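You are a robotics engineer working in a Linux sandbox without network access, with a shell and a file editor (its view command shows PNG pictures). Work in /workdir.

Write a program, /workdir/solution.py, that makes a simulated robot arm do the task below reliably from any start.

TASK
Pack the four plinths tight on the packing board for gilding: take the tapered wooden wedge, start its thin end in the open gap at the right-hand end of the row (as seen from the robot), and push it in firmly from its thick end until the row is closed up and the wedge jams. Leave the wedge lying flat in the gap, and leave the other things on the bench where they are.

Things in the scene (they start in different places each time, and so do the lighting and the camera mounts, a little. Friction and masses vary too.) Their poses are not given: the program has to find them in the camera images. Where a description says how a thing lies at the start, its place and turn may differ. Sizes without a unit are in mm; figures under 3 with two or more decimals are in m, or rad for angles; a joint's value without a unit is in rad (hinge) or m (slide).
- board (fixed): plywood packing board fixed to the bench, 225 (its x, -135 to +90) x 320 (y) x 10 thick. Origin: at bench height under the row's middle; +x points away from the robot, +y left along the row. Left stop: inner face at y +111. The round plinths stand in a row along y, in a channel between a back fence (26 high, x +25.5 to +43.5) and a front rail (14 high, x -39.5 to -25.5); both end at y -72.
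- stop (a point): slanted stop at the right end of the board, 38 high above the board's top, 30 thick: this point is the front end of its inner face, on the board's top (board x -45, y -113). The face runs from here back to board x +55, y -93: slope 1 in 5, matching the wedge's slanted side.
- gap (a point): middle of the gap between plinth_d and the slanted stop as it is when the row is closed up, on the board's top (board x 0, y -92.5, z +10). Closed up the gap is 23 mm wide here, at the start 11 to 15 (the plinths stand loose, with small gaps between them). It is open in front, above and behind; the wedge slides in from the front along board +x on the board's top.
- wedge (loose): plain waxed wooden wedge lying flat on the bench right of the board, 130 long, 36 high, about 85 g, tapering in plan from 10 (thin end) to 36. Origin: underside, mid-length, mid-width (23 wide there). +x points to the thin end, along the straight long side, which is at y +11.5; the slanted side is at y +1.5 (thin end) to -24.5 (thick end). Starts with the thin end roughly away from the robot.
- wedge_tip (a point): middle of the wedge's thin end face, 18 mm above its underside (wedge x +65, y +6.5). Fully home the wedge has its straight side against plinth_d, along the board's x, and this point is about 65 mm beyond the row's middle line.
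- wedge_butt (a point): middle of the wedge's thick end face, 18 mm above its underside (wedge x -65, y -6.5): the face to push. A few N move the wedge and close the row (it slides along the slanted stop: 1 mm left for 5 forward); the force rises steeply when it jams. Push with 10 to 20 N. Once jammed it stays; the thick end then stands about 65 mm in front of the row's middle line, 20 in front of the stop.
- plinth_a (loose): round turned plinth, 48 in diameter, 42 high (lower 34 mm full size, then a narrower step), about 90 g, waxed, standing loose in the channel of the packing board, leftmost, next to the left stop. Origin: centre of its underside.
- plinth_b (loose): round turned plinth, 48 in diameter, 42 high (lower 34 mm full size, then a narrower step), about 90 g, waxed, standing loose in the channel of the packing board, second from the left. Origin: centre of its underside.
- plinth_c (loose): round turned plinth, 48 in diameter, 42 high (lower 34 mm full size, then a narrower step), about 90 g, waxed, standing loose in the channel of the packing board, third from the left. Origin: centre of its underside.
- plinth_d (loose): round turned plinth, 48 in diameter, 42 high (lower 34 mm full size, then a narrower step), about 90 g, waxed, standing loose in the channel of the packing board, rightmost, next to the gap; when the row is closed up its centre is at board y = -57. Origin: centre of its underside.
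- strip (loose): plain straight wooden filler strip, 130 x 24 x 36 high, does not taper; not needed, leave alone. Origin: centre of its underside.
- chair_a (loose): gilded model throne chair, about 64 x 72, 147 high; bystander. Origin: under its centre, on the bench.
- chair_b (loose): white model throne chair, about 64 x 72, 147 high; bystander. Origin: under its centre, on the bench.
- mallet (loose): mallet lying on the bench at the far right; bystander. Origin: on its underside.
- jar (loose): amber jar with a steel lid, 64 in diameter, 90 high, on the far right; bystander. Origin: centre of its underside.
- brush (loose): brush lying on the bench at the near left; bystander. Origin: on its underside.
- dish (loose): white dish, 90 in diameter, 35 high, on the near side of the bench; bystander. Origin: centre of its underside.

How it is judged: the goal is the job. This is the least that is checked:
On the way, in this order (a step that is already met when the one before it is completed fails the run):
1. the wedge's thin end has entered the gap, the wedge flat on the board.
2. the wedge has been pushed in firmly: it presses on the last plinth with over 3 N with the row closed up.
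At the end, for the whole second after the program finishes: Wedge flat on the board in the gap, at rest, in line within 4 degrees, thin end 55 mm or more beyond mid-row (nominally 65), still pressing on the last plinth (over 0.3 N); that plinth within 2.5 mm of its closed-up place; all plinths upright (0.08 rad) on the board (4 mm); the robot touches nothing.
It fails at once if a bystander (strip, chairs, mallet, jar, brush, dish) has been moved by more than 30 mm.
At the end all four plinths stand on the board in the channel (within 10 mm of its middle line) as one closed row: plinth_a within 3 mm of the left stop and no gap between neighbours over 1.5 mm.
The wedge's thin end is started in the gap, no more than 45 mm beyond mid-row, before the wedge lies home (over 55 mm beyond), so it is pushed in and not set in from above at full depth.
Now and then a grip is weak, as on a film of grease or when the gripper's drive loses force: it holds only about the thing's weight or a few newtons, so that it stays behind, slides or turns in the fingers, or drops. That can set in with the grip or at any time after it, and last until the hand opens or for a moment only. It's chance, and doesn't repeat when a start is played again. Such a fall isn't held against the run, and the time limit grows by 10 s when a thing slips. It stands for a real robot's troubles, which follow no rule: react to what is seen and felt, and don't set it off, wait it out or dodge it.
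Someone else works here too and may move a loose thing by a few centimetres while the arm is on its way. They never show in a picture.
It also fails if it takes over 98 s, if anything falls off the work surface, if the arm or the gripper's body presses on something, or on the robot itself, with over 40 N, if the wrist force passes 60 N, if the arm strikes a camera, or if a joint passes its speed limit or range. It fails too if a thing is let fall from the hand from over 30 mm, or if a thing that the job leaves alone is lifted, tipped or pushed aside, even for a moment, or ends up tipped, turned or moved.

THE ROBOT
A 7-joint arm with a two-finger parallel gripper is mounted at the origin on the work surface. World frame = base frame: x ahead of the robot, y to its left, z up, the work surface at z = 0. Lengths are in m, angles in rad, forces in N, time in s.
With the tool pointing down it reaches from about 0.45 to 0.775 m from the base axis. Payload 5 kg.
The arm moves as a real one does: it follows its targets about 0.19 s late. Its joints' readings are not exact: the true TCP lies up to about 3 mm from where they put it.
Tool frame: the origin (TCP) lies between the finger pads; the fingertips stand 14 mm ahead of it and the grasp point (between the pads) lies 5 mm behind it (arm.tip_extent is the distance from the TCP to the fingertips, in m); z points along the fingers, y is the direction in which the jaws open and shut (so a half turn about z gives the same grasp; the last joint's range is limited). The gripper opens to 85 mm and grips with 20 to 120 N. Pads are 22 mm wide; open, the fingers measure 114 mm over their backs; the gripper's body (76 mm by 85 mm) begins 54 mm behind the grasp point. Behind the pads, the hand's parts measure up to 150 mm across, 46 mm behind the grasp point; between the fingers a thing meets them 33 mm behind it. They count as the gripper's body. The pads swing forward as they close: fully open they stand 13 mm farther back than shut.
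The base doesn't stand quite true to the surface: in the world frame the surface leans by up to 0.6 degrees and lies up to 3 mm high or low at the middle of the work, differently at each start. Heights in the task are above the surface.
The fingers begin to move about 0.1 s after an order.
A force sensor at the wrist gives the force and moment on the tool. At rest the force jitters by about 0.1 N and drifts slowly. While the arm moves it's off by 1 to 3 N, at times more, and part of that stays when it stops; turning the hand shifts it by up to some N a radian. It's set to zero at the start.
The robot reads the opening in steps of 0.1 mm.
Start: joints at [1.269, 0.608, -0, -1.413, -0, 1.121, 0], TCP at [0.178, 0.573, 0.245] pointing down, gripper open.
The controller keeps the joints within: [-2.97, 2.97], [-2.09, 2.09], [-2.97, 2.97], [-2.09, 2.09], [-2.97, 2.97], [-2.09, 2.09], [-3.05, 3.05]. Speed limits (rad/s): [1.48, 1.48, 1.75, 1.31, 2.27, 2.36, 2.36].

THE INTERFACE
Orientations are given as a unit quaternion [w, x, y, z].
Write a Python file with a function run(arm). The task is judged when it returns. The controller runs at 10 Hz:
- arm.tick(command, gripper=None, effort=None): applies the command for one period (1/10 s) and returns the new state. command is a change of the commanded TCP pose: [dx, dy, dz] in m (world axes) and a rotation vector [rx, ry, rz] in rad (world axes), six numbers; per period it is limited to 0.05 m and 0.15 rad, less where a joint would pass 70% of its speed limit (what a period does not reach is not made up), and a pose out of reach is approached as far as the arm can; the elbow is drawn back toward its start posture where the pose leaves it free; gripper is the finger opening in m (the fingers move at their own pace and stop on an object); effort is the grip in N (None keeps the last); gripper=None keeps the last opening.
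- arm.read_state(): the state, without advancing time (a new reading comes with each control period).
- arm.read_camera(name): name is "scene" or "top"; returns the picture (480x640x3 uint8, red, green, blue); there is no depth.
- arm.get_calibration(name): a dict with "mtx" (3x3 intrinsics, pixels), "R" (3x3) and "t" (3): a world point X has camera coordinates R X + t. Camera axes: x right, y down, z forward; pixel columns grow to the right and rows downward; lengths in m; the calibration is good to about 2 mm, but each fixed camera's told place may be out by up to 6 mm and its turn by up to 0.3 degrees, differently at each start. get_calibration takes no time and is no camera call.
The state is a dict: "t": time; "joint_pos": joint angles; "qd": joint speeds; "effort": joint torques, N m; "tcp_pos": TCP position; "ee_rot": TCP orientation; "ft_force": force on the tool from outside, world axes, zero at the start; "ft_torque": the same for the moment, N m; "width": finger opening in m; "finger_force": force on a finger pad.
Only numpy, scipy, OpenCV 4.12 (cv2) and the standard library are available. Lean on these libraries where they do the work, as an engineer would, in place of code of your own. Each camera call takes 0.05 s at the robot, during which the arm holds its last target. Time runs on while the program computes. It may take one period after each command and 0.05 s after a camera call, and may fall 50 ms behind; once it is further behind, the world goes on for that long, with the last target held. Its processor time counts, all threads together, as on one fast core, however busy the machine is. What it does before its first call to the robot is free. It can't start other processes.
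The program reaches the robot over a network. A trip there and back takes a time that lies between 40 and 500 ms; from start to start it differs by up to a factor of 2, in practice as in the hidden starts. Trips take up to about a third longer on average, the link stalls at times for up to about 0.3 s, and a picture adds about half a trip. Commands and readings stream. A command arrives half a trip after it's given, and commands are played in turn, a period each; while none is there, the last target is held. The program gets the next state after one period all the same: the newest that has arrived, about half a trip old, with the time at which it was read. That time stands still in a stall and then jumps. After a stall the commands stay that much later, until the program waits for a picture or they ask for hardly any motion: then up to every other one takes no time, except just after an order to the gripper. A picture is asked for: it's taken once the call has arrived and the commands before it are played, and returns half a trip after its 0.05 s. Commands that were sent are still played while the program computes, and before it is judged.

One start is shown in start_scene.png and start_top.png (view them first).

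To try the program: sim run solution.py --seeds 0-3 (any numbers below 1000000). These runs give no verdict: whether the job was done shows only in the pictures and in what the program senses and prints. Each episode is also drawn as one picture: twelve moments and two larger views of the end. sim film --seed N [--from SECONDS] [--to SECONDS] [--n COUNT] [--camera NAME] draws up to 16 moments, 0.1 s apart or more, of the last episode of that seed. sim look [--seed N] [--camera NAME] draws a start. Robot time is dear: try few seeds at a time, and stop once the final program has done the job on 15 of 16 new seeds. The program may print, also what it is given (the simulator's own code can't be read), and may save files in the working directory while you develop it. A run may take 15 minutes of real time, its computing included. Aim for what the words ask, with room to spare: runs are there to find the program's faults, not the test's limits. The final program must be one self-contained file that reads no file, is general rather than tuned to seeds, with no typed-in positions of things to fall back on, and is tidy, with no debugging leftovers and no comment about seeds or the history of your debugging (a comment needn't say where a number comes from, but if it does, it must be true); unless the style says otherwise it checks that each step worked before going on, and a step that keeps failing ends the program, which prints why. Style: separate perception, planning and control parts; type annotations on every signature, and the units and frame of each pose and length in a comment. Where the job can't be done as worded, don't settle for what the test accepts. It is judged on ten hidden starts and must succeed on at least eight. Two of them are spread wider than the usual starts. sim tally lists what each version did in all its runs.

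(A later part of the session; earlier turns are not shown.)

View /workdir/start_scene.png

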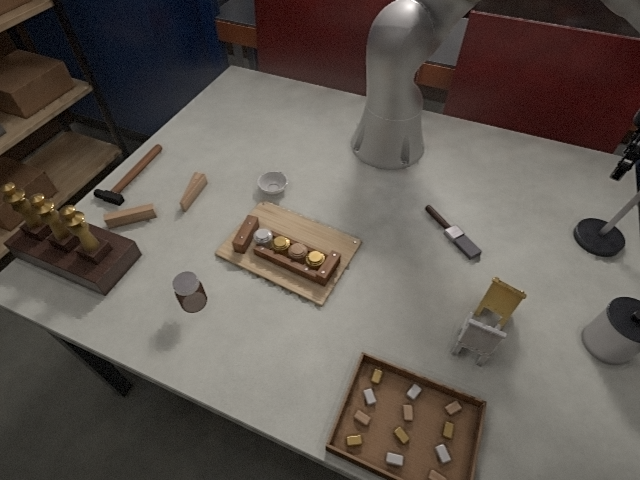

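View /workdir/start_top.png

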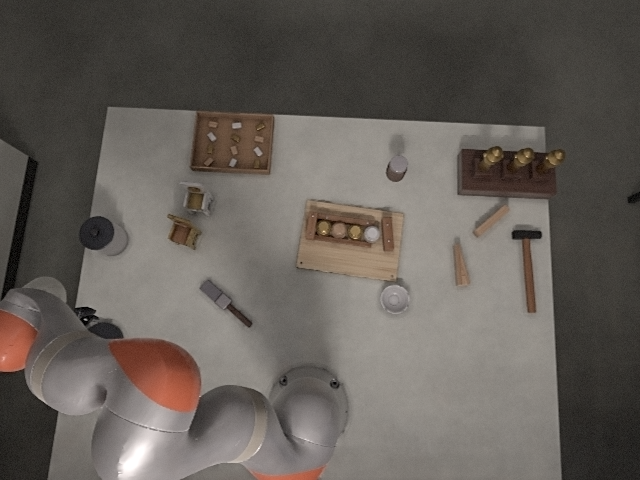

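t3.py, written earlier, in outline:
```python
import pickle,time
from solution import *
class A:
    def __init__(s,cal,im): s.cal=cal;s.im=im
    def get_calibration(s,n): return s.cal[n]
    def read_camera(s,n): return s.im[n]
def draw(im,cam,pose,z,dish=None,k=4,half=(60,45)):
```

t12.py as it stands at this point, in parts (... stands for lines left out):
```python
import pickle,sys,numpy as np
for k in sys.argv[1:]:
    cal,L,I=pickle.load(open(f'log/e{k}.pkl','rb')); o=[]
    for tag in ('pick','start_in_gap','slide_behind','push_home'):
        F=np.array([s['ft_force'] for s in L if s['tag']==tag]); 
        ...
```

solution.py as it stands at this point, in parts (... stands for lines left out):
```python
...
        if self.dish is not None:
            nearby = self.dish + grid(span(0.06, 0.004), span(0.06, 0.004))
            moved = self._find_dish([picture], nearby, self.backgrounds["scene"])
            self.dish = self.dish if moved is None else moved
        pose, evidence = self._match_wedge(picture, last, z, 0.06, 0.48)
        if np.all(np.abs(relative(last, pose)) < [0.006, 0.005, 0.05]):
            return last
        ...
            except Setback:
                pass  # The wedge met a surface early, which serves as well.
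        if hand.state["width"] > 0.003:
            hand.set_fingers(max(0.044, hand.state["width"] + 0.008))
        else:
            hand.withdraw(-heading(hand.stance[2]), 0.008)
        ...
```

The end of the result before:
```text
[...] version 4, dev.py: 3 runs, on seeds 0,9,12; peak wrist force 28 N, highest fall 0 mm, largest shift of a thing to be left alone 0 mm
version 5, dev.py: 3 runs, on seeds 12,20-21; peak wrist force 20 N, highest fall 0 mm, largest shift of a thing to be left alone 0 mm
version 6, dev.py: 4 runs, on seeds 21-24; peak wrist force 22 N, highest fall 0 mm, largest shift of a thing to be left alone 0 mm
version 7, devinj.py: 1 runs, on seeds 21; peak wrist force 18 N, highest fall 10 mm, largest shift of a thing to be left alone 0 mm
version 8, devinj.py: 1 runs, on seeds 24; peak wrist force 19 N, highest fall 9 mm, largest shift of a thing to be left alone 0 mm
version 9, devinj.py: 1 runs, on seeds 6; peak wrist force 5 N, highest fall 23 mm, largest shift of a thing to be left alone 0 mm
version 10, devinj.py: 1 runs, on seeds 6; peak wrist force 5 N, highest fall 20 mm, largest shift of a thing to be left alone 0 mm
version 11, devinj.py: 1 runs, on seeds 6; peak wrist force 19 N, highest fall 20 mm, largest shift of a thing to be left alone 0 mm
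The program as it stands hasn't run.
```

```bash
cd /workdir; cat > t14.py <<'E'
from t3 import *
import solution
bm=solution.best_match; ev=[]
def b2(*a):
    r=bm(*a); ev.append(r); return r
solution.best_match=b2
for k in (1,2,3,4,5,7,8,9,10,11,12,13,14,15):
    cal,L,I=pickle.load(open(f'log/e{k}.pkl','rb')); a=A(cal,{i[0]:i[1] for i in I[:2]}); e=Eyes(a)
    for n,im,s,tag,r in I[2:]:
        if tag=='pick':
            p=Picture(e.cameras[n],im); ev.clear()
            e._find_dish([p],e.dish+grid(span(.06,.004),span(.06,.004)),e.backgrounds[n]); e._find_dish([p],e.dish+grid(span(.008,.004),span(.008,.004)))
            print(k,round(s['t']),'new %.2f'%ev[0][1],(ev[0][0][:2]-e.dish)*1e3,'old %.2f'%ev[1][1])
E
python3 t14.py | sort -k4 -r | head -14
```

```text
3 8 new 0.41 [-1.9 -5.1] old 0.61
2 7 new 0.36 [-2.2 -3.7] old 0.58
10 12 new 0.36 [-1.8  1.8] old 0.46
2 9 new 0.36 [-0.3 -4.5] old 0.59
10 10 new 0.32 [-5.7 -4.6] old 0.41
1 50 new 0.32 [-1.4  2.2] old 0.56
1 35 new 0.31 [-1.5  2.5] old 0.56
1 52 new 0.29 [-2.4  4. ] old 0.49
1 37 new 0.27 [-2.4  2.9] old 0.47
1 66 new 0.27 [-1.9  3. ] old 0.48
1 49 new 0.27 [-1.7  2.6] old 0.53
1 65 new 0.26 [-2.6  2.7] old 0.53
1 33 new 0.26 [-2.3  2.8] old 0.55
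1 64 new 0.26 [-2.1  2.2] old 0.54
```

```bash
cd /workdir; python3 - <<'E'
exec(open('ed.py').read())
rep('''            self.dish = self.dish if moved is None else moved
''','''            if moved is not None and np.linalg.norm(moved - self.dish) > 0.012:
                self.dish = moved
''')
rep('''hand.set_fingers(max(0.044, hand.state["width"] + 0.008))''','''hand.set_fingers(min(hand.state["width"] + 0.015, OPENING))''')
save()
E
awk 'length>100{print FILENAME": "FNR}' solution.py; python3 -m pyflakes solution.py 2>&1|head; wc -l solution.py; sed -n 1,480p solution.py
```

```bash
cd /workdir; sed -n '481,$p' solution.py
```

```text
solution.py: 1034
1138 solution.py
"""Pack the plinths: start the wedge in the gap, then push it home from its thick end.

Lengths are in m, angles in rad, forces in N, times in s. A planar pose is [x, y, yaw].
Frames:
  world  the robot's base frame, as its joint readings give it
  bench  the world as the cameras see it (a few mm off); z is the height above the bench
  board, wedge  the things' own frames, as in the task description
"""
from __future__ import annotations

from dataclasses import dataclass
from typing import Any

import cv2
import numpy as np
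from scipy.optimize import Bounds, least_squares, minimize
from scipy.spatial.transform import Rotation
from scipy.special import ndtr

Array = np.ndarray


class Setback(Exception):
    """A step did not work; a fresh look and another attempt may help."""


class GiveUp(Exception):
    """The job cannot be carried on."""


# ======================================================================================
# Geometry
# ======================================================================================

# Outlines: [x, y] corners in m, counter-clockwise, in the board or the wedge frame.
# The plywood is not centred on the row: its y range is measured from camera pictures.
BOARD = np.array([[-0.135, -0.1645], [0.090, -0.1645], [0.090, 0.1555], [-0.135, 0.1555]])
STOP = np.array([[-0.045, -0.113], [-0.039, -0.1424], [0.061, -0.1224], [0.055, -0.093]])
ROW = np.array([[-0.0395, -0.072], [0.0435, -0.072], [0.0435, 0.145], [-0.0395, 0.145]])
WEDGE = np.array([[-0.065, -0.0245], [0.065, 0.0015], [0.065, 0.0115], [-0.065, 0.0115]])
WEDGE_TIP = np.array([0.065, 0.0065])     # m, wedge frame
WEDGE_BUTT = np.array([-0.065, -0.0065])  # m, wedge frame
BOARD_TOP = 0.010     # m above the bench
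ROW_TOP = 0.052       # m above the bench: the plinths, the highest things on the board
WEDGE_HEIGHT = 0.036  # m
DISH_HEIGHT = 0.035   # m
DISH_RADIUS = 0.045   # m
SLOPE = 0.2           # of the stop's face and of the wedge's slanted side
HOME_DEPTH = 0.065    # m, board x of the wedge's tip when it is home
HOME_Y = -0.0925      # m, board y of the wedge's origin when it is home
MIDLINE_YAW = float(np.arctan(SLOPE / 2))  # rad, wedge frame: the line from butt to tip


def wrap(angle: Array | float) -> Array | float:
    """The same angle in [-pi, pi) rad."""
    return (angle + np.pi) % (2 * np.pi) - np.pi


def heading(yaw: float) -> Array:
    """Horizontal unit vector [x, y, 0] at the given yaw (rad)."""
    return np.array([np.cos(yaw), np.sin(yaw), 0.0])


def transform(pose: Array, points: Array) -> Array:
    """Points [x, y] or [x, y, z] (m) from the frame at `pose` into its parent; broadcasts."""
    c, s = np.cos(pose[..., 2]), np.sin(pose[..., 2])
    x = pose[..., 0] + c * points[..., 0] - s * points[..., 1]
    y = pose[..., 1] + s * points[..., 0] + c * points[..., 1]
    height = [np.broadcast_to(points[..., 2], x.shape)] if points.shape[-1] == 3 else []
    return np.stack([x, y, *height], axis=-1)


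def compose(a: Array, b: Array) -> Array:
    """Planar pose `b`, given in the frame at `a`, expressed in the parent of `a`."""
    yaw = wrap(a[..., 2:] + b[..., 2:])
    return np.concatenate([transform(a, b[..., :2]), yaw], axis=-1)


def relative(a: Array, b: Array) -> Array:
    """Planar pose `b` expressed in the frame at `a`; both are given in one parent frame."""
    return compose(a * [0, 0, -1], b - a * [1, 1, 0])


def raised(points: Array, z: float) -> Array:
    """Points [x, y] as [x, y, z] (m)."""
    return np.concatenate([points, np.full((*points.shape[:-1], 1), z)], axis=-1)


def box(back: float, front: float, half_width: float) -> Array:
    """Outline (m) of a rectangle along the x axis."""
    return np.array([[back, -half_width], [front, -half_width],
                     [front, half_width], [back, half_width]])


def rim(outline: Array, count: int) -> Array:
    """`count` points (m) along each side of an outline."""
    return np.vstack(np.linspace(outline, np.roll(outline, -1, axis=0), count, endpoint=False))


def prism(outline: Array, height: float) -> Array:
    """Corners (m) of an outline extruded from z = 0 to `height`."""
    return np.vstack([raised(outline, 0.0), raised(outline, height)])


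def outside(outline: Array, points: Array) -> Array:
    """How far points lie outside a convex counter-clockwise outline (negative inside)."""
    sides = np.roll(outline, -1, axis=0) - outline
    normals = sides[:, ::-1] * [1, -1] / np.linalg.norm(sides, axis=1, keepdims=True)
    return (points @ normals.T - (outline * normals).sum(axis=1)).max(axis=-1)


def grid(*axes: Array | list[float]) -> Array:
    """Every combination of the axes' values, one per row."""
    return np.stack(np.meshgrid(*axes, indexing="ij"), axis=-1).reshape(-1, len(axes))


def span(reach: float, step: float) -> Array:
    """Values from -reach to +reach, `step` apart, zero among them."""
    count = round(reach / step)
    return np.arange(-count, count + 1) * step


# ======================================================================================
# Perception
# ======================================================================================

WORK_AREA = np.array([[0.15, -0.70], [0.92, 0.42]])  # m, bench frame: corners of the search
MAP_CELL = 0.002    # m, of the obstacle map over the work area
WOODY = 0.09        # log red/blue ratio, over the bench's, from which a pixel may be wood
VIVID = 0.17        # the same, from which it is surely not grey
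EDGE_BINS = 16      # edge directions told apart
EDGE_SCALE = 0.04   # log brightness per pixel: an edge this steep gives evidence 0.5
MIN_EVIDENCE = 0.22   # mean evidence along its edges for a partly hidden thing to count as seen
SURE_EVIDENCE = 0.33  # the same for a thing in full view
MAX_MISFIT = 0.2      # rms, as a share of the contrast, of an outline that fits


@dataclass
class Camera:
    """Pinhole camera: a bench point X (m) has camera coordinates rotation @ X + offset."""
    matrix: Array
    rotation: Array
    offset: Array

    @property
    def centre(self) -> Array:
        """Position in m, bench frame."""
        return -self.rotation.T @ self.offset

    def project(self, points: Array) -> Array:
        """Pixels [column, row] of bench points (m)."""
        rays = points @ (self.matrix @ self.rotation).T + self.matrix @ self.offset
        return rays[..., :2] / rays[..., 2:]

    def aligned(self, seen: Array, agreed: Array) -> Camera:
        """This camera, moved so that what it saw at pose `seen` is at `agreed` (bench frame)."""
        error = compose(seen, relative(agreed, np.zeros(3)))
        turn = Rotation.from_euler("z", error[2]).as_matrix()
        return Camera(self.matrix, self.rotation @ turn,
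                      self.offset + self.rotation @ raised(error[:2], 0.0))


def sample(image: Array, pixels: Array) -> Array:
    """Bilinear values of a one-channel image at an (n, m, 2) array of pixels."""
    return cv2.remap(image, pixels.astype(np.float32), None, cv2.INTER_LINEAR)


def grown(mask: Array, pixels: int) -> Array:
    """A mask widened by some pixels all round."""
    return cv2.dilate(np.uint8(mask), np.ones((2 * pixels + 1,) * 2, np.uint8)) > 0


class Picture:
    """A camera image, with its colours taken relative to the grey of the bench."""

    def __init__(self, camera: Camera, image: Array) -> None:
        self.camera = camera
        self.image = image
        spots = camera.project(grid(*np.linspace(*WORK_AREA, 30).T, [0.0]))[None]
        colours = [np.log(channel.astype(np.float32) + 5) for channel in cv2.split(image)]
        red, green, blue = colours
        self.brightness = green - np.median(sample(green, spots))
        self.warmth = red - blue - np.median(sample(red - blue, spots))
        self.redness = red - green - np.median(sample(red - green, spots))
        self.black = (self.brightness < -0.7) & (self.warmth < VIVID)

    def wood_plan(self, z: float, cell: float) -> Array:
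        """How surely (0 to 1) each cell of the work area shows wood, at height `z` m.

        Cells are `cell` m wide; bench x runs along a row.
        """
        x, y = np.meshgrid(*map(np.arange, *WORK_AREA, (cell, cell)))
        pixels = self.camera.project(raised(np.dstack([x, y]), z))
        return np.clip(sample(self.warmth, pixels) / VIVID, 0, 1)

    def wood_patches(self, outline: Array, z: float, cell: float, yaws: Array,
                     count: int) -> list[Array]:
        """Bench poses where the wood in view best matches an outline (m) at height `z` m."""
        plan = self.wood_plan(z, cell)
        offsets = span(np.linalg.norm(outline, axis=1).max() + 0.02, cell)
        spots = np.dstack(np.meshgrid(offsets, offsets))
        scores = []
        for yaw in yaws:
            away = outside(transform(np.array([0, 0, yaw]), outline), spots)
            template, window = ndtr(-(away - 0.004) / 0.005), np.float32(away < 0.02)
            template = (template - np.average(template, weights=window)) * window
            mean, power = (cv2.filter2D(p, -1, window / window.sum()) for p in (plan, plan ** 2))
            spread = np.sqrt((power - mean ** 2 + 0.005) * window.sum()) * np.linalg.norm(template)
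            scores.append(cv2.filter2D(plan, -1, template) / spread)  # normalised correlation
        best, turn = np.max(scores, axis=0), np.argmax(scores, axis=0)
        peaks = np.argwhere((best == cv2.dilate(best, np.ones((21, 21)))) & (best > 0.4))
        peaks = sorted(peaks, key=lambda peak: -best[tuple(peak)])[:count]
        return [np.array([*(WORK_AREA[0] + p[::-1] * cell), yaws[turn[tuple(p)]]]) for p in peaks]

    def covered(self, corners: Array) -> Array:
        """Mask of the pixels that a convex body covers (corners in m, bench frame)."""
        hull = cv2.convexHull(np.int32(np.rint(self.camera.project(corners))))
        return cv2.fillConvexPoly(np.zeros(self.warmth.shape, np.uint8), hull, 1) > 0

    def fit_silhouette(self, corners: Array, pose: Array, ignored: Array | None = None,
                       turns: bool = True) -> tuple[Array, float]:
        """Bench pose and rms misfit of a convex wooden thing (corners in m, its own frame).

        Goes by colour, so shadows matter little, but needs the grey bench as a backdrop.
        The misfit is infinite if too little of the outline lies outside the `ignored` mask.
        """
        def distance(at: Array, pixels: Array) -> Array:
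            spots = self.camera.project(transform(at, corners))
            hull = cv2.convexHull(np.float32(spots), returnPoints=False)[:, 0]
            return outside(spots[hull], pixels)

        def misfit(unknowns: Array) -> Array:
            contrast, growth, blur = unknowns[3:]
            inside = growth - distance(pose + unknowns[:3] * [1, 1, turns], pixels)
            return np.append(contrast * ndtr(inside / blur) - values, [growth, blur - 2])

        wood = np.exp((self.brightness + self.redness) / 2) * (1 - np.exp(-self.warmth))
        for _ in range(3):
            near = grown(self.covered(transform(pose, corners)), 5)
            pixels = np.argwhere(near if ignored is None else near & ~ignored)[:, ::-1]
            depths = -distance(pose, pixels)
            pixels, depths = pixels[depths < 4], depths[depths < 4]
            if np.sum(depths > 1.5) < 15:
                return pose, np.inf
            values = wood[pixels[:, 1], pixels[:, 0]]
            values = values / max(np.median(values[depths > 1.5]), 0.08)
            fit = least_squares(misfit, [0, 0, 0, 1, 0, 2], x_scale=[0.003, 0.003, 0.03, 1, 1, 1],
                                loss="soft_l1", f_scale=0.15, max_nfev=10)
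            pose = pose + fit.x[:3] * [1, 1, turns]
        error = np.sqrt(np.mean(fit.fun ** 2)) if fit.x[3] > 0.7 else np.inf
        return np.array([*pose[:2], wrap(pose[2])]), float(error)


@dataclass
class Shape:
    """Points along a thing's edges (m, its own frame, z from its underside)."""
    points: Array
    tangents: Array
    faces: Array  # (2, n, 3): outward normals of the two faces that meet at each point


def wedge_shape(spacing: float) -> Shape:
    """The wedge's edges, sampled every `spacing` m; the short ones twice as densely."""
    up = np.array([0.0, 0.0, 1.0])
    lift = up * WEDGE_HEIGHT
    corners = raised(WEDGE, 0.0)
    ends = np.roll(corners, -1, axis=0)
    normals = np.cross(ends - corners, up)
    rows = []
    for a, b, normal, before in zip(corners, ends, normals, np.roll(normals, 1, axis=0)):
        for start, end, other in ((a, b, -up), (a + lift, b + lift, up), (a, a + lift, before)):
            length = np.linalg.norm(end - start)
            count = max(1, round(length / spacing * (2 if length < 0.05 else 1)))
            rows += [(start + (end - start) * (i + 0.5) / count, (end - start) / length,
                      normal, other) for i in range(count)]
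    points, tangents, *faces = map(np.array, zip(*rows))
    return Shape(points, tangents, np.array(faces))


def dish_shape() -> Shape:
    """The dish's rim."""
    radial = np.array([heading(a) for a in np.linspace(0, 2 * np.pi, 28, endpoint=False)])
    return Shape(radial * DISH_RADIUS + [0, 0, DISH_HEIGHT], np.cross([0, 0, 1], radial),
                 np.tile([0.0, 0.0, 1.0], (2, len(radial), 1)))


class EdgeMap:
    """Evidence (0 to 1) of an edge at each pixel and direction, in a window of a picture."""

    def __init__(self, picture: Picture, allowed: Array, area: Array,
                 background: Picture | None = None) -> None:
        """Covers the points `area` (m, bench frame); edges of the background do not count."""
        self.camera = picture.camera
        spots = self.camera.project(area)
        size = np.array(allowed.shape[::-1])
        self.corner = np.clip(spots.min(axis=0).astype(int) - 45, 0, size - 2)
        far = np.clip(spots.max(axis=0).astype(int) + 45, self.corner + 2, size)
        window = np.s_[self.corner[1]:far[1], self.corner[0]:far[0]]

        def layers(source: Picture) -> Array:
            return np.dstack([source.brightness[window], source.warmth[window],
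                              2 * source.redness[window]])

        steepness = self._steepness(layers(picture))
        if background is not None:
            steepness = np.minimum(steepness, self._steepness(layers(picture) - layers(background)))
        evidence = steepness / (steepness + EDGE_SCALE) * allowed[window]
        self.rows = evidence.shape[1]
        self.sharp = np.vstack(evidence).astype(np.float32)
        self.broad = cv2.GaussianBlur(self.sharp, (0, 0), 0.8)

    @staticmethod
    def _steepness(layers: Array) -> Array:
        """Per direction: the gradient across it less the gradient along it."""
        gx, gy = (cv2.Sobel(layers, cv2.CV_32F, *axis, scale=1 / 8) for axis in ((1, 0), (0, 1)))
        xx, xy, yy = ((a * b).sum(axis=2) for a, b in ((gx, gx), (gx, gy), (gy, gy)))
        angles = np.arange(EDGE_BINS, dtype=np.float32)[:, None, None] * np.pi / EDGE_BINS
        c, s = np.cos(angles), np.sin(angles)
        along = np.sqrt(np.maximum(c * c * xx + 2 * c * s * xy + s * s * yy, 0))
        return np.maximum(np.roll(along, EDGE_BINS // 2, axis=0) - along, 0)

    def nearby(self, points: Array) -> Array:
        """Mean evidence, in any direction, within a few pixels of each bench point (m)."""
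        strongest = self.sharp.reshape(EDGE_BINS, self.rows, -1).max(axis=0)
        pixels = self.camera.project(points) - self.corner
        return sample(cv2.GaussianBlur(strongest ** 2, (0, 0), 5), pixels[None])[0]

    def evidence(self, shape: Shape, poses: Array, z: float, broad: bool = False) -> Array:
        """Mean evidence on the edges that face the camera, per bench pose, underside at `z` m."""
        points = shape.points + [0, 0, z]
        pixels = self.camera.project(transform(poses[:, None], points))
        ahead = self.camera.project(transform(poses[:, None], points + 0.002 * shape.tangents))
        along = ahead - pixels
        bins = np.rint(np.arctan2(along[..., 1], along[..., 0]) * EDGE_BINS / np.pi) % EDGE_BINS
        eye = raised(relative(poses, self.camera.centre)[:, :2], self.camera.centre[2])
        facing = np.any([eye @ n.T > (n * points).sum(axis=1) for n in shape.faces], axis=0)
        pixels -= self.corner
        in_window = (pixels[..., 1] >= 0) & (pixels[..., 1] <= self.rows - 1)
        pixels[..., 1] += bins * self.rows
        values = sample(self.broad if broad else self.sharp, pixels)
        return (values * (facing & in_window)).sum(axis=1) / facing.sum(axis=1)


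def best_match(maps: list[EdgeMap], coarse: Shape, fine: Shape, poses: Array,
               z: float) -> tuple[Array, float]:
    """Refines the most promising of the bench poses; gives the best one and its evidence."""
    def score(shape: Shape, at: Array, broad: bool) -> Array:
        return np.mean([edges.evidence(shape, at, z, broad) for edges in maps], axis=0)

    scores = np.concatenate([score(coarse, chunk, True)
                             for chunk in np.array_split(poses, len(poses) // 2000 + 1)])
    steps = np.vstack([np.zeros(3), np.diag([0.002, 0.002, 0.03])])
    bounds = Bounds(poses.min(axis=0) - steps.sum(axis=0), poses.max(axis=0) + steps.sum(axis=0))
    fits = [minimize(lambda p: -score(fine, p[None], False)[0], start,
                     method="Nelder-Mead", bounds=bounds,
                     options={"initial_simplex": start + steps, "xatol": 3e-4, "fatol": 1e-3})
            for start in poses[np.argsort(-scores)[:4]]]
    best = min(fits, key=lambda fit: fit.fun)
    return best.x, -best.fun


class Eyes:
    """Finds the board, the wedge and the dish. All results are in the bench frame."""

    COARSE_WEDGE, FINE_WEDGE, DISH = wedge_shape(0.02), wedge_shape(0.004), dish_shape()

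    def __init__(self, arm: Any) -> None:
        """Surveys the untouched bench with both cameras."""
        self.arm = arm
        told = {name: arm.get_calibration(name) for name in ("top", "scene")}
        self.cameras = {name: Camera(c["mtx"], c["R"], c["t"]) for name, c in told.items()}
        pictures = {name: self.take(name) for name in told}
        boards = {name: self._find_board(picture) for name, picture in pictures.items()}
        self.board = np.mean(list(boards.values()), axis=0)  # planar pose
        for name, picture in pictures.items():
            picture.camera = self.cameras[name] = picture.camera.aligned(boards[name], self.board)
        self.first_wedge = self._find_wedge(list(pictures.values()))  # planar pose
        self.backgrounds = {name: self._without_wedge(p) for name, p in pictures.items()}
        self.clutter = self._find_clutter(self.backgrounds["top"])
        places = grid(*map(np.arange, *WORK_AREA, (0.005, 0.005)))
        self.dish = self._find_dish(list(pictures.values()), places)  # centre [x, y] in m, or None

    def take(self, name: str) -> Picture:
        return Picture(self.cameras[name], self.arm.read_camera(name))

    @staticmethod
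    def _find_board(picture: Picture) -> Array:
        corners = prism(BOARD, BOARD_TOP)
        for guess in picture.wood_patches(BOARD, BOARD_TOP, 0.005, span(1.2, 0.05), 3):
            beyond = ~grown(picture.covered(transform(guess, corners)), 5)
            neighbours = grown((picture.warmth > VIVID) & beyond, 8)
            pose, misfit = picture.fit_silhouette(corners, guess, neighbours)
            if misfit < MAX_MISFIT:
                return pose
        raise Setback("the board is not in view")

    @staticmethod
    def _find_wedge(pictures: list[Picture]) -> Array:
        """The wedge-sized patch whose taper fits; the straight strip fits much worse."""
        fits = []
        for picture in pictures:
            guesses = picture.wood_patches(WEDGE, WEDGE_HEIGHT / 2, 0.003, span(3.1, 0.13), 4)
            fits += [picture.fit_silhouette(prism(WEDGE, WEDGE_HEIGHT), guess + [0, 0, flip])
                     for guess in guesses for flip in (0, np.pi)]
            pose, misfit = min(fits, key=lambda fit: fit[1], default=(None, np.inf))
            if misfit < MAX_MISFIT / 2:
                break
        if misfit > 0.55 * MAX_MISFIT:
            raise Setback("the wedge is not in view")
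        return pose

    def _without_wedge(self, picture: Picture) -> Picture:
        mask = grown(picture.covered(transform(self.first_wedge, prism(WEDGE, WEDGE_HEIGHT))), 4)
        return Picture(picture.camera,
                       cv2.inpaint(picture.image, np.uint8(mask), 3, cv2.INPAINT_TELEA))

    def _find_clutter(self, picture: Picture) -> Array:
        """Map cells, as in `wood_plan`, of the other wooden things: the strip, the mallet."""
        plan = picture.wood_plan(WEDGE_HEIGHT / 2, MAP_CELL) > 0.9
        places = np.dstack(np.meshgrid(*map(np.arange, *WORK_AREA, (MAP_CELL, MAP_CELL))))
        return plan & (outside(transform(self.board, BOARD), places) > 0.015)

    def _find_dish(self, pictures: list[Picture], places: Array,
                   background: Picture | None = None) -> Array | None:
        """The dish's centre, if its rim shows near one of the places ([x, y] in m)."""
        maps = [EdgeMap(picture, ~grown(picture.black | (picture.warmth > VIVID), 1),
                        raised(places, DISH_HEIGHT), background) for picture in pictures]
        pose, evidence = best_match(maps, self.DISH, self.DISH, raised(places, 0.0), 0.0)
        return pose[:2] if evidence > SURE_EVIDENCE else None

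    def _wedge_edges(self, name: str, picture: Picture, poses: Array) -> EdgeMap:
        """New edges that border on wood; those of the black fingers are left out."""
        wood = (picture.warmth > WOODY) & (picture.redness < 0.5)
        return EdgeMap(picture, grown(wood, 1) & ~grown(picture.black, 1),
                       raised(poses[:, :2], WEDGE_HEIGHT), self.backgrounds[name])

    # The working arm hides the wedge from the top camera, so the next looks do without it.

    def _match_wedge(self, picture: Picture, guess: Array, z: float, reach: float,
                     turn: float) -> tuple[Array, float]:
        """Best pose and evidence within `reach` m and `turn` rad of a guess at height `z` m."""
        poses = guess + grid(span(reach, 0.003), span(reach, 0.003), span(turn, 0.06))
        return best_match([self._wedge_edges("scene", picture, poses)],
                          self.COARSE_WEDGE, self.FINE_WEDGE, poses, z)

    def wedge_before_grip(self, last: Array, z: float) -> Array | None:
        """The wedge's pose: `last` (underside at `z` m), unless it has been moved since.

        Also follows the dish, if that shows a rim where there was none before.
        """
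        picture = self.take("scene")
        if self.dish is not None:
            nearby = self.dish + grid(span(0.06, 0.004), span(0.06, 0.004))
            moved = self._find_dish([picture], nearby, self.backgrounds["scene"])
            if moved is not None and np.linalg.norm(moved - self.dish) > 0.012:
                self.dish = moved
        pose, evidence = self._match_wedge(picture, last, z, 0.06, 0.48)
        if np.all(np.abs(relative(last, pose)) < [0.006, 0.005, 0.05]):
            return last
        # Wood on wood, under the hand's shadow, needs stronger proof of a move.
        _, unmoved = self._match_wedge(picture, last, z, 0.003, 0.0)
        if evidence > max(SURE_EVIDENCE, unmoved * (1.5 if z else 1.12)):
            return pose
        return last if unmoved > MIN_EVIDENCE / 2 else None

    def wedge_in_hand(self, expected: Array, z: float, hand: Array) -> Array | None:
        """Pose of the wedge held over the bench with its yaw as expected, underside at `z` m.

        `hand` gives the corners (m) of the hand's body. With the thick end hidden, the pose
        is good sideways only. None if the wedge is missing, or hangs lower than it should.
        """
        picture = self.take("scene")
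        other_wood = self.backgrounds["scene"].warmth > WOODY
        ignored = picture.covered(hand) | grown(picture.black | other_wood, 2)
        pose, misfit = picture.fit_silhouette(prism(WEDGE, WEDGE_HEIGHT) + [0, 0, z], expected,
                                              ignored, turns=False)
        # Something lower than it is taken to be seems nearer to the camera.
        ranges = np.linalg.norm([expected[:2], pose[:2]] - picture.camera.centre[:2], axis=1)
        in_place = ranges[0] - ranges[1] < 0.013 and abs(relative(expected, pose)[1]) < 0.014
        return pose if misfit < MAX_MISFIT and in_place else None
```

```text

    def wedge_on_board(self, expected: Array) -> Array | None:
        """Pose of the wedge lying on the board near the expected pose."""
        pose, evidence = self._match_wedge(self.take("scene"), expected, BOARD_TOP, 0.018, 0.12)
        return pose if evidence > MIN_EVIDENCE else None

    def search_wedge(self) -> tuple[Array, float]:
        """The wedge's pose and the height (m) of its underside, with the arm out of the way."""
        pictures = {name: self.take(name) for name in self.cameras}
        ends = np.array([self.first_wedge[:2], transform(self.board, np.array([-0.05, HOME_Y]))])
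        places = grid(*map(np.arange, ends.min(axis=0) - 0.16, ends.max(axis=0) + 0.12,
                           (0.004, 0.004)))
        maps = [self._wedge_edges(name, picture, places) for name, picture in pictures.items()]
        # Its middle shows as wood, with new edges nearby, in both pictures.
        middles = raised(places, WEDGE_HEIGHT)
        promise = np.prod([edges.nearby(middles) for edges in maps], axis=0)
        for picture in pictures.values():
            promise *= sample(picture.warmth, picture.camera.project(middles)[None])[0] > WOODY
        places = places[np.argsort(-promise)[:500]]
        yaws = span(np.pi, 0.07)
        poses = np.column_stack([np.repeat(places, len(yaws), axis=0), np.tile(yaws, len(places))])
        found = [(*best_match(maps, self.COARSE_WEDGE, self.FINE_WEDGE, poses, z), z)
                 for z in (0.0, BOARD_TOP)]
        pose, evidence, z = max(found, key=lambda match: match[1])
        if evidence < MIN_EVIDENCE:
            raise Setback("the wedge is not to be seen lying flat")
        return pose, z


# ======================================================================================
# Planning
# ======================================================================================
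# A stance is where the hand stands: [x, y, yaw, z, lean], in the bench frame. x, y, z (m)
# are the TCP; the jaws close across the yaw (rad); the lean (rad) tips the wrist forward
# along the yaw, which lets the fingers come nearer to the base than when they point down.

SHOULDER = np.array([0.0, 0.0, 0.36])  # m, world frame
TOOL_LENGTH = 0.285            # m, wrist centre to TCP
WRIST_RANGE = (0.428, 0.805)   # m, shoulder to wrist centre, within the elbow's limits
TIP_EXTENT = 0.014             # m, TCP to fingertips
PAD_HALF_WIDTH = 0.011         # m
FINGER_THICKNESS = 0.015       # m
TIP_CLEARANCE = 0.011          # m, fingertips above the surface they work over
GRIP_X = -0.011                # m, wedge frame: TCP for a grip near the centre of mass
RELEASE_X = -0.078             # m, board frame: the fingers stay in front of the stop up to here
MOUTH_DEPTH = -0.033           # m, board x of the tip where the gap's mouth is wide
OPENING = 0.054                # m, clears the wedge's thick end
# Heights of the carried wedge's underside in m above the bench, lowest first.
CARRY_HEIGHTS = (0.027, DISH_HEIGHT + 0.013, ROW_TOP + 0.012)


def stance(pose: Array, z: float, lean: float) -> Array:
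    """Stance from the TCP's bench pose, its height (m) and the lean (rad)."""
    return np.array([*pose, z, lean])


def tool_rotation(at: Array) -> Rotation:
    """World orientation of the tool for a stance."""
    return Rotation.from_euler("ZYX", [at[2], at[4], np.pi])


def tcp_height(lean: float) -> float:
    """TCP height (m) over a surface for the lowest fingertip corner to be just clear of it."""
    return TIP_CLEARANCE + TIP_EXTENT * np.cos(lean) + PAD_HALF_WIDTH * np.sin(lean)


def reachable(poses: Array, z: float, lean: float) -> Array:
    """Whether the arm can hold the TCP at each bench pose, at height `z` (m) and `lean` (rad)."""
    wrist = transform(poses, TOOL_LENGTH * np.array([np.sin(lean), 0, np.cos(lean)])) + [0, 0, z]
    distance = np.linalg.norm(wrist - SHOULDER, axis=-1)
    twist = np.abs(poses[..., 2] - np.arctan2(wrist[..., 1], wrist[..., 0]))
    return (WRIST_RANGE[0] < distance) & (distance < WRIST_RANGE[1]) & (twist < 2.8)


def least_lean(poses: list[Array]) -> float:
    """The smallest lean (rad) with which the TCP reaches all these bench poses."""
    for lean in np.arange(0.08, 0.65, 0.02):
        if reachable(np.array(poses), BOARD_TOP + tcp_height(lean), lean).all():
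            return float(lean)
    raise GiveUp("the wedge or the gap is out of the arm's reach")


def wedge_in_gap(board: Array, depth: float, play: float = 0.0) -> Array:
    """Bench pose of the wedge with its tip at board x = `depth`, `play` off the stop (m)."""
    short = HOME_DEPTH - depth
    return compose(board, np.array([-short, HOME_Y - SLOPE * short + play, 0.0]))


def tip_on_board(board: Array, wedge: Array) -> Array:
    """Pose of the wedge's tip in the board frame, from the two bench poses."""
    return relative(board, compose(wedge, raised(WEDGE_TIP, 0.0)))


def is_started(board: Array, wedge: Array) -> bool:
    """Whether the wedge lies in the gap so that a push will take it home."""
    tip = tip_on_board(board, wedge)
    off_stop = tip[1] - tip_on_board(board, wedge_in_gap(board, tip[0]))[1]
    return bool(MOUTH_DEPTH < tip[0] < 0.085 and -0.006 < off_stop < 0.013 and abs(tip[2]) < 0.18)


def is_home(board: Array, wedge: Array) -> bool:
    """Whether the wedge is in line and so deep in the gap that the row must be closed."""
    tip = tip_on_board(board, wedge)
    return is_started(board, wedge) and tip[0] > HOME_DEPTH - 0.004 and abs(tip[2]) < 0.055


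def grip_width(grip_x: Array | float, lean: float) -> Array | float:
    """The wedge's width (m) at the pads' rear corners, for a TCP at wedge x = `grip_x` (m)."""
    corner = grip_x - PAD_HALF_WIDTH * np.cos(lean) - TIP_EXTENT * np.sin(lean)
    return 0.023 - SLOPE * corner


def hand_body(at: Array) -> Array:
    """Corners (m, bench frame) of a box round the hand and wrist above the fingers."""
    corners = grid([-0.048, 0.048], [-0.048, 0.048], [-0.055, -0.25])
    return tool_rotation(at).apply(corners) + at[[0, 1, 3]]


def hand_outline(opening: float, lean: float) -> Array:
    """Outline (m, hand's planar frame) of the fingers up to the height of the obstacles."""
    return box(-0.014 - 0.012 * lean, 0.014 + 0.03 * lean, opening / 2 + FINGER_THICKNESS)


class Obstacles:
    """Distance map of the things that the wedge must go round when carried at some height."""

    def __init__(self, eyes: Eyes, height: float) -> None:
        """`height` is that of the wedge's underside, in m above the bench."""
        outlines = []
        if height < ROW_TOP:
            outlines += [transform(eyes.board, STOP), transform(eyes.board, ROW)]
        if height < DISH_HEIGHT and eyes.dish is not None:
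            outlines.append(eyes.dish + 1.07 * dish_shape().points[:, :2])
        free = np.uint8(~eyes.clutter)
        for outline in outlines:
            cv2.fillPoly(free, [np.int32(np.rint((outline - WORK_AREA[0]) / MAP_CELL))], 0)
        self.distance = cv2.distanceTransform(free, cv2.DIST_L2, 5) * MAP_CELL

    def clearance(self, poses: Array, points: Array) -> Array:
        """Least distance (m) from the obstacles of points (m) fixed to each bench pose."""
        cells = (transform(poses[..., None, :], points) - WORK_AREA[0]) / MAP_CELL
        distances = sample(self.distance, cells.reshape(len(poses), -1, 2))
        return distances.reshape(cells.shape[:-1]).min(axis=-1)


@dataclass
class Grip:
    """How the hand holds the wedge."""
    hand: Array     # planar pose of the TCP in the wedge frame
    height: float   # m, TCP above the wedge's underside
    lean: float     # rad
    opening: float  # m, with which the fingers go down round the wedge

    def stance(self, wedge: Array, z: float) -> Array:
        """The stance for the wedge at a bench pose, its underside `z` m above the bench."""
        return stance(compose(wedge, self.hand), z + self.height, self.lean)

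    def wedge(self, at: Array) -> Array:
        """Bench pose of the wedge for the hand at a stance."""
        return compose(at[:3], relative(self.hand, np.zeros(3)))


def plan_grip(eyes: Eyes, wedge: Array, z: float) -> Grip:
    """A grip with room on both sides of each finger; the wedge's underside is at `z` m."""
    obstacles = Obstacles(eyes, 0.0)
    nominal = np.array([GRIP_X, 0.0, MIDLINE_YAW])
    lean = least_lean([compose(wedge, nominal),
                       compose(wedge_in_gap(eyes.board, MOUTH_DEPTH - 0.04), nominal)])
    options = []
    for x, opening in grid(GRIP_X + span(0.032, 0.004), OPENING - np.arange(0, 0.025, 0.004)):
        hand = np.array([x, x * SLOPE / 2, MIDLINE_YAW])
        outline = rim(hand_outline(opening, lean), 6)
        room = min(obstacles.clearance(compose(wedge, hand)[None], outline)[0],
                   (opening - grip_width(x, lean)) / 2)
        on_board = transform(relative(eyes.board, compose(wedge, hand)), outline)
        over_board = outside(BOARD, on_board).min() < 0.008
        floor = max(z, BOARD_TOP - 0.004) if over_board else z
        grip = Grip(hand, floor - z + tcp_height(lean), lean, opening)
        # Room counts less the more there is; a grip far from the centre of mass is a last resort.
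        merit = min(room, 0.005 + room / 3) - 0.1 * abs(x - GRIP_X)
        options.append((merit, room, grip))
    _, room, grip = max(options, key=lambda option: option[0])
    if room < 0.003:
        raise Setback("there is no room for the fingers beside the wedge")
    return grip


def interpolate(corners: Array, count: int) -> Array:
    """`count` poses along each leg of routes given as (..., corners, 3) bench poses."""
    legs = np.linspace(corners[..., :-1, :], corners[..., 1:, :], count, axis=-2)
    return legs.reshape(*corners.shape[:-2], -1, 3)


def plan_carry(eyes: Eyes, grip: Grip, start: Array, goal: Array) -> tuple[Array, float]:
    """The lowest clear route of the TCP between two bench poses of the wedge.

    Gives its corners (bench poses of the TCP) and the height (m) of the wedge's underside.
    A low route keeps a wedge that slips from falling far or onto something.
    """
    first, last = compose(start, grip.hand), compose(goal, grip.hand)
    before = last - 0.036 * heading(eyes.board[2])
    load = np.vstack([transform(relative(grip.hand, np.zeros(3)), rim(WEDGE, 7)),
                      rim(hand_outline(0.03, grip.lean), 3)])
    vias = (first + last) / 2 + grid(span(0.12, 0.03), span(0.12, 0.03), span(1.2, 0.3))
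    routes = np.array([[first, via, way_in, last] for via in vias for way_in in (before, last)])
    effort = np.linalg.norm(np.diff(routes, axis=1) * [1, 1, 0.1], axis=2).sum(axis=1)
    poses = interpolate(routes, 12)
    # Where the dish was not seen, it could be anywhere.
    for height in (h for h in CARRY_HEIGHTS if eyes.dish is not None or h > DISH_HEIGHT):
        room = Obstacles(eyes, height).clearance(poses, load)
        # Near its ends a route need be no clearer than they are.
        from_ends = [end_room + 0.2 * np.linalg.norm(poses[..., :2] - end[:2], axis=-1) - 0.003
                     for end, end_room in ((first, room[0, 0]), (last, room[0, -1]))]
        clear = room > np.clip(np.minimum(*from_ends), 0.002, 0.014)
        usable = (clear & reachable(poses, height + grip.height, grip.lean)).all(axis=1)
        if usable.any():
            return routes[np.argmin(np.where(usable, effort, np.inf))], height
        effort += 0.4 * np.mean(~clear, axis=1)  # Higher up, pass over as little as possible.
    raise Setback("there is no clear way to the gap")


def plan_set_down(eyes: Eyes, grip: Grip, route: Array, now: Array) -> tuple[Array, float]:
    """The TCP's bench pose on the route nearest to `now` where the wedge can lie level.

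    Also gives the height (m above the bench) of the surface there.
    """
    poses = interpolate(route, 20)
    wedges = compose(poses, relative(grip.hand, np.zeros(3)))
    on_board = relative(eyes.board, wedges)[:, None]
    off_board = outside(BOARD, transform(on_board, rim(WEDGE, 7))).min(axis=1) > 0.005
    borne = outside(BOARD, transform(on_board, box(-0.035, 0.065, 0.012))).max(axis=1) < 0
    clear = Obstacles(eyes, 0.0).clearance(wedges, rim(WEDGE, 7)) > 0.005
    cost = np.linalg.norm(poses[:, :2] - now[:2], axis=1) + ~(clear & (off_board | borne))
    best = np.argmin(cost)
    return poses[best], 0.0 if off_board[best] else BOARD_TOP


def pusher_pose(board: Array, wedge: Array, lean: float, gap: float = 0.0) -> Array:
    """Bench pose of the TCP for the shut fingers to stand `gap` m behind the thick end."""
    ahead = PAD_HALF_WIDTH / np.cos(lean) + (WEDGE_HEIGHT - tcp_height(lean)) * np.tan(lean)
    butt = transform(wedge, WEDGE_BUTT - (ahead + gap) * np.array([1, SLOPE / 2]))
    return np.array([*butt, board[2]])


# ======================================================================================
# Control
# ======================================================================================

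PERIOD = 0.1          # s
BUMP_FORCE = 15.0     # N, more than the wrist sensor's error in free motion
PAD_GIVE = 0.0015     # m by which the opening reads less than the width of what is gripped
GRIP_FORCE = 20.0     # N; kept low, because the taper squeezes the wedge out backwards
TRAVEL_HEIGHT = 0.24  # m, TCP above everything on the bench


class Hand:
    """Moves the hand between stances, watching the wrist force and the grip."""

    def __init__(self, arm: Any) -> None:
        self.arm = arm
        self.offset = np.zeros(2)  # m: world [x, y] less bench [x, y]
        self.held_width: float | None = None  # m, while the grip is being watched
        self._adopt_reading()

    def _adopt_reading(self) -> None:
        """Takes the measured pose as the commanded one."""
        self.rotation = Rotation.from_quat(np.roll(self.state["ee_rot"], -1))
        yaw, lean, _ = self.rotation.as_euler("ZYX")
        x, y, z = self.position
        self.stance = np.array([x, y, yaw, z, lean])  # as commanded

    @property
    def state(self) -> dict[str, Any]:
        return self.arm.read_state()

    @property
    def position(self) -> Array:
        """Measured TCP position in m, bench frame."""
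        return self.state["tcp_pos"] - raised(self.offset, 0.0)

    @property
    def target(self) -> Array:
        """Commanded TCP position in m, bench frame."""
        return self.stance[[0, 1, 3]]

    @property
    def force(self) -> Array:
        """Wrist force in N, world axes."""
        return np.array(self.state["ft_force"])

    @property
    def gripping(self) -> bool:
        return self.state["finger_force"] > 0.3 and self.state["width"] > 0.008

    def displaced(self, by: Array) -> Array:
        """The commanded stance moved by [x, y, z] (m)."""
        return self.stance + [by[0], by[1], 0, by[2], 0]

    def seen_at(self, place: Array) -> None:
        """Corrects the bench frame's offset: the cameras show the TCP at [x, y] (m)."""
        self.offset += self.stance[:2] - place
< truncated lines 302-340 >
...it:
                self.back_to_reading()
                raise Setback("the hand bumped into something")

    def move(self, to: Array, speed: float, limit: float = BUMP_FORCE) -> None:
        """Straight move to a stance at a mean `speed` (m/s), up to a force change of `limit` N."""
        change = np.abs(to - self.stance)
        if change.max() > 1e-4:
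            seconds = max(np.linalg.norm(change[[0, 1, 3]]) / speed, change[2] / 0.7,
                          change[4] / 0.35)
            self.follow(np.array([self.stance, to]), seconds + 0.2, limit)

    def swing(self, to: Array) -> None:
        """Goes up, round the base at travel height, and down to a stance."""
        self.move(stance(self.stance[:3], max(self.stance[3], TRAVEL_HEIGHT - 0.01),
                         self.stance[4]), 0.17)
        path = np.linspace(self.stance, stance(to[:3], TRAVEL_HEIGHT, to[4]), 40)
        ends = np.log(path[[0, -1], 0] + 1j * path[[0, -1], 1])
        arc = np.exp(np.linspace(*ends, len(path)))
        path[:, 0], path[:, 1] = arc.real, arc.imag
        turn = (ends[1] - ends[0]).imag
        twist = to[2] - self.stance[2] - turn
        length = np.abs(np.diff(arc)).max() * len(arc)
        seconds = max(length / 0.3, abs(turn) / 0.55, abs(twist) / 0.9, 1.5)
        self.follow(path, seconds, 2 * BUMP_FORCE)
        self.move(to, 0.15)

    def withdraw(self, direction: Array, distance: float) -> None:
        """Leaves a contact along a unit vector, to `distance` m from the measured position."""
        back = (self.position - self.target) @ direction + distance
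        self.move(self.displaced(back * direction), 0.04, np.inf)

    def back_to_reading(self) -> None:
        """Takes back the motion that was commanded but not yet seen."""
        self.step(self.displaced(np.clip(self.position - self.target, -0.02, 0.02)))

    def press(self, to: Array, lead: float, limit: float, calm: Array) -> bool:
        """Feels its way toward a TCP position (m, bench frame); true if it met `limit` N.

        The command is kept at most about `lead` m ahead of the measured position, which
        bounds the force at a sudden contact however late the readings come. `calm` is the
        wrist force (N) without contact.
        """
        origin, start = self.target, self.stance
        length = np.linalg.norm(to - origin)
        direction = (to - origin) / length
        change = self.displaced(direction) - start
        sent = 0.0
        while sent < length:
            resistance = (calm - self.force) @ direction
            if resistance > limit:
                return True
            allowed = (self.position - origin) @ direction + lead * (1 - 0.5 * resistance / limit)
            sent = min(length, sent + np.clip(allowed - sent, 0.00004, lead / 3))
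            self.step(start + sent * change)
        return False

    def set_fingers(self, opening: float, wait: bool = True) -> None:
        """Orders an opening (m) and waits until the fingers are there or hold something."""
        self.held_width = None
        closing = opening < self.state["width"]
        self.arm.tick(np.zeros(6), gripper=opening, effort=GRIP_FORCE)
        for _ in range(14 if wait else 0):
            there = abs(self.state["width"] - opening) < 0.001
            if there or (closing and self.state["finger_force"] > 0.7 * GRIP_FORCE):
                break
            self.step(self.stance)

    def hold(self) -> None:
        """Watches the grip from now on, and leaves the fingers only a little way to close.

        Closing on a slippery taper would otherwise shoot the wedge out backwards.
        """
        width = self.state["width"]
        self.set_fingers(width - 0.003, wait=False)
        self.held_width = width

    def touch_down(self, expected: float) -> bool:
        """Lowers the held wedge onto a surface, expected at a TCP height (m); true if felt."""
        self.move(stance(self.stance[:3], expected + 0.005, self.stance[4]), 0.03)
        self.settle()
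        felt = self.press(raised(self.stance[:2], expected - 0.009), 0.0018, 2.5, self.force)
        self.back_to_reading()
        return felt


# ======================================================================================
# The job
# ======================================================================================

ATTEMPTS = 4
LAST_START = 78.0   # s: after this there is no time for another attempt
PUSH_FORCE = 12.5   # N at which a push is ended; commands under way add a few N
STAND_OFF = 0.014   # m between the fingers and the thick end before the push
PARKED = np.array([0.38, 0.36, 0.75, TRAVEL_HEIGHT, 0.0])  # stance out of both cameras' way


class Job:
    """The steps of the task, each checked before the next."""

    def __init__(self, arm: Any) -> None:
        self.hand = Hand(arm)
        self.eyes = self._survey(arm)
        self.board = self.eyes.board  # planar pose, bench frame
        self.carrying: tuple[Grip, Array] | None = None  # the grip and the TCP's route
        self.push_force = 0.0  # N, of the last push that jammed the wedge

    @staticmethod
    def _survey(arm: Any) -> Eyes:
        for _ in range(3):
            try:
                return Eyes(arm)
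            except Setback as setback:
                reason = str(setback)
        raise GiveUp(reason)

    def carry_out(self) -> None:
        wedge, z = self.eyes.first_wedge, 0.0
        for attempt in range(ATTEMPTS):
            try:
                if attempt:
                    wedge, z = self.start_over()
                if self.push_force and is_home(self.board, wedge):
                    return self.report(wedge)
                if is_started(self.board, wedge):
                    self.come_down_behind(wedge)
                else:
                    grip = self.pick(wedge, z)
                    self.lift(grip, z)
                    wedge = self.start_in_gap(grip)
                    self.slide_behind(wedge)
                self.push_home(wedge)
                return self.report(self.check_home())
            except Setback as setback:
                reason = str(setback)
                print(f"Attempt {attempt + 1}, at {self.hand.state['t']:.1f} s: {reason}")
            if self.hand.state["t"] > LAST_START:
                break
        self.let_go()
        raise GiveUp(f"no attempts or time left; the last trouble was that {reason}")

    def pick(self, wedge: Array, z: float) -> Grip:
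        """Grips the wedge, last seen at a bench pose with its underside at `z` m."""
        hand = self.hand
        grip = plan_grip(self.eyes, wedge, z)
        hand.set_fingers(grip.opening, wait=False)
        above = z + WEDGE_HEIGHT + 0.025
        hand.swing(grip.stance(wedge, above))
        for _ in range(3):
            hand.settle()
            last, wedge = wedge, self.eyes.wedge_before_grip(wedge, z)
            if wedge is None:
                raise Setback("the wedge is no longer where it was")
            grip = plan_grip(self.eyes, wedge, z)
            hand.set_fingers(grip.opening, wait=False)
            hand.move(grip.stance(wedge, above), 0.06)
            if np.all(np.abs(relative(last, wedge)) < [0.015, 0.008, 0.1]):
                break
        else:
            raise Setback("the wedge does not lie still")
        hand.move(grip.stance(wedge, z), 0.055)
        hand.wait(0.2)
        planned = grip_width(grip.hand[0], grip.lean) - PAD_GIVE
        hand.set_fingers(planned - 0.005)
        hand.wait(0.2)
        width = hand.state["width"]
        if not hand.gripping or abs(width - planned) > 0.004:
            raise Setback(f"the fingers closed to {width * 1000:.1f} mm, "
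                          f"not to the wedge's {planned * 1000:.1f} mm")
        # On a taper, the opening tells where along the wedge the fingers are.
        grip.hand[:2] += (planned - width) / SLOPE * np.array([1, SLOPE / 2])
        hand.hold()
        return grip

    def lift(self, grip: Grip, z: float) -> None:
        """Lifts the wedge off its surface, `z` m above the bench, and looks that it came along."""
        hand = self.hand
        self.carrying = grip, np.array([hand.stance[:3]] * 2)
        hand.move(grip.stance(grip.wedge(hand.stance), CARRY_HEIGHTS[0]), 0.04)
        hand.wait(0.3)
        expected = grip.wedge(hand.stance)
        if z or outside(BOARD, tip_on_board(self.board, expected)[:2]) < 0.01:
            return  # No outline shows against the board; setting it down will tell.
        seen = self.eyes.wedge_in_hand(expected, CARRY_HEIGHTS[0], hand_body(hand.stance))
        if seen is None:
            raise Setback("the wedge did not come up level with the hand")
        # The jaws centre the wedge, so what seems a sideways shift is mostly the cameras' error.
        aside = relative(hand.stance[:3], compose(seen, grip.hand))[1]
        hand.seen_at(transform(hand.stance[:3], np.array([0.0, 0.7 * aside])))

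    def start_in_gap(self, grip: Grip) -> Array:
        """Carries the wedge over, slides its tip in and lets go; gives its bench pose."""
        hand = self.hand
        mouth = wedge_in_gap(self.board, MOUTH_DEPTH, 0.012)
        route, height = plan_carry(self.eyes, grip, grip.wedge(hand.stance), mouth)
        self.carrying = grip, route
        for pose in route:
            hand.move(stance(pose, height + grip.height, grip.lean), 0.11)

        depth = min(RELEASE_X + WEDGE_TIP[0] - grip.hand[0], 0.005)
        started = wedge_in_gap(self.board, max(depth, MOUTH_DEPTH + 0.008), 0.0035)
        self.carrying = grip, np.array([route[-1], compose(started, grip.hand)])
        hand.move(grip.stance(mouth, BOARD_TOP + 0.009), 0.05)
        hand.move(grip.stance(started, BOARD_TOP + 0.007), 0.025)
        if not hand.touch_down(BOARD_TOP + grip.height):
            raise Setback("the board was not felt under the wedge")
        self.carrying = None
        hand.set_fingers(OPENING)
        return started

    def pushing_stance(self, wedge: Array) -> Array:
        """The stance from which to push the wedge, which lies at a bench pose."""
        lean = least_lean([pusher_pose(self.board, wedge, 0.4, STAND_OFF)])
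        pose = pusher_pose(self.board, wedge, lean, STAND_OFF)
        if Obstacles(self.eyes, 0.0).clearance(pose[None], rim(hand_outline(0.02, lean), 4)) < 0.002:
            raise Setback("there is no room for the fingers behind the wedge")
        return stance(pose, BOARD_TOP + tcp_height(lean), lean)

    def slide_behind(self, wedge: Array) -> None:
        """Draws the open fingers back along the wedge (bench pose) and shuts them behind it."""
        self.hand.move(self.pushing_stance(wedge), 0.06)
        self.hand.wait(0.2)
        self.hand.set_fingers(0.0, wait=False)
        self.hand.wait(0.3)

    def come_down_behind(self, wedge: Array) -> None:
        """Brings the shut fingers down behind the wedge, which lies at a bench pose."""
        behind = self.pushing_stance(wedge)
        self.hand.set_fingers(0.0, wait=False)
        self.hand.swing(behind + [0, 0, 0, WEDGE_HEIGHT, 0])
        self.hand.move(behind, 0.03)
        self.hand.wait(0.3)

    def push_home(self, wedge: Array) -> None:
        """Pushes the wedge, which should lie at a bench pose, until it jams; stands clear."""
        hand = self.hand
        seen = self.eyes.wedge_on_board(wedge)
        if seen is None or not is_started(self.board, seen):
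            raise Setback("the wedge does not lie in the gap")
        hand.settle()
        if hand.state["width"] > 0.003:
            raise Setback("the fingers did not shut behind the wedge")
        z, lean = hand.stance[3:]
        forward = heading(self.board[2])
        calm = hand.force

        def behind(at: Array, gap: float = 0.0) -> Array:
            return raised(pusher_pose(self.board, at, lean, gap)[:2], z)

        near = HOME_DEPTH - 0.007
        if tip_on_board(self.board, wedge)[0] < near - 0.015:
            hand.move(hand.displaced(behind(wedge, -0.004) - hand.target), 0.025)
            hand.press(behind(wedge_in_gap(self.board, near)), 0.005, 8.0, calm)
        too_far = behind(wedge_in_gap(self.board, HOME_DEPTH + 0.024))
        # Easing off between pushes lets the wedge square itself up against the stop.
        reached = -np.inf
        for lead in (0.0028, 0.002, 0.002):
            if not hand.press(too_far, lead, PUSH_FORCE, calm):
                raise Setback("the wedge did not jam")
            hand.wait(0.6)
            self.push_force = (calm - hand.force) @ forward
            before, reached = reached, hand.position @ forward
            if reached - before < 0.0012:
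                break
            hand.withdraw(-forward, 0.002)
            hand.settle()
            calm = hand.force
        hand.withdraw(-forward, 0.014)
        hand.wait(0.4)
        hand.move(hand.displaced([0, 0, 0.1]), 0.12, 2 * BUMP_FORCE)

    def check_home(self) -> Array:
        """The wedge's bench pose, if it is seen to be home."""
        self.hand.wait(0.2)
        wedge = self.eyes.wedge_on_board(wedge_in_gap(self.board, HOME_DEPTH))
        if wedge is None or not is_home(self.board, wedge):
            raise Setback("the wedge is not seen to be home")
        return wedge

    def report(self, wedge: Array) -> None:
        """Prints the outcome for the wedge at a bench pose."""
        depth, _, yaw = tip_on_board(self.board, wedge)
        print(f"Done: pushed with {self.push_force:.1f} N; the tip is {depth * 1000:.1f} mm "
              f"beyond mid-row and {np.degrees(yaw):.1f} degrees off line.")

    def let_go(self) -> None:
        """Sets down whatever is left in the fingers and lifts the hand clear."""
        hand = self.hand
        hand.held_width = None
        hand.wait(0.5)
        carrying, self.carrying = self.carrying, None
        if carrying is not None and hand.gripping:
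            grip, route = carrying
            pose, z = plan_set_down(self.eyes, grip, route, hand.stance[:3])
            try:
                hand.move(stance(pose, *hand.stance[3:]), 0.05)
                hand.touch_down(z + grip.height)
            except Setback:
                pass  # The wedge met a surface early, which serves as well.
        if hand.state["width"] > 0.003:
            hand.set_fingers(min(hand.state["width"] + 0.015, OPENING))
        else:
            hand.withdraw(-heading(hand.stance[2]), 0.008)
        hand.wait(0.3)
        hand.move(stance(hand.stance[:3], max(hand.stance[3], 0.11), hand.stance[4]), 0.1)

    def start_over(self) -> tuple[Array, float]:
        """Clears the view; gives the wedge's bench pose and the height (m) of its underside."""
        self.let_go()
        self.hand.swing(PARKED)
        return self.eyes.search_wedge()


def run(arm: Any) -> None:
    """Entry point."""
    try:
        Job(arm).carry_out()
    except (GiveUp, Setback) as reason:
        print(f"Stopped: {reason}.")
```

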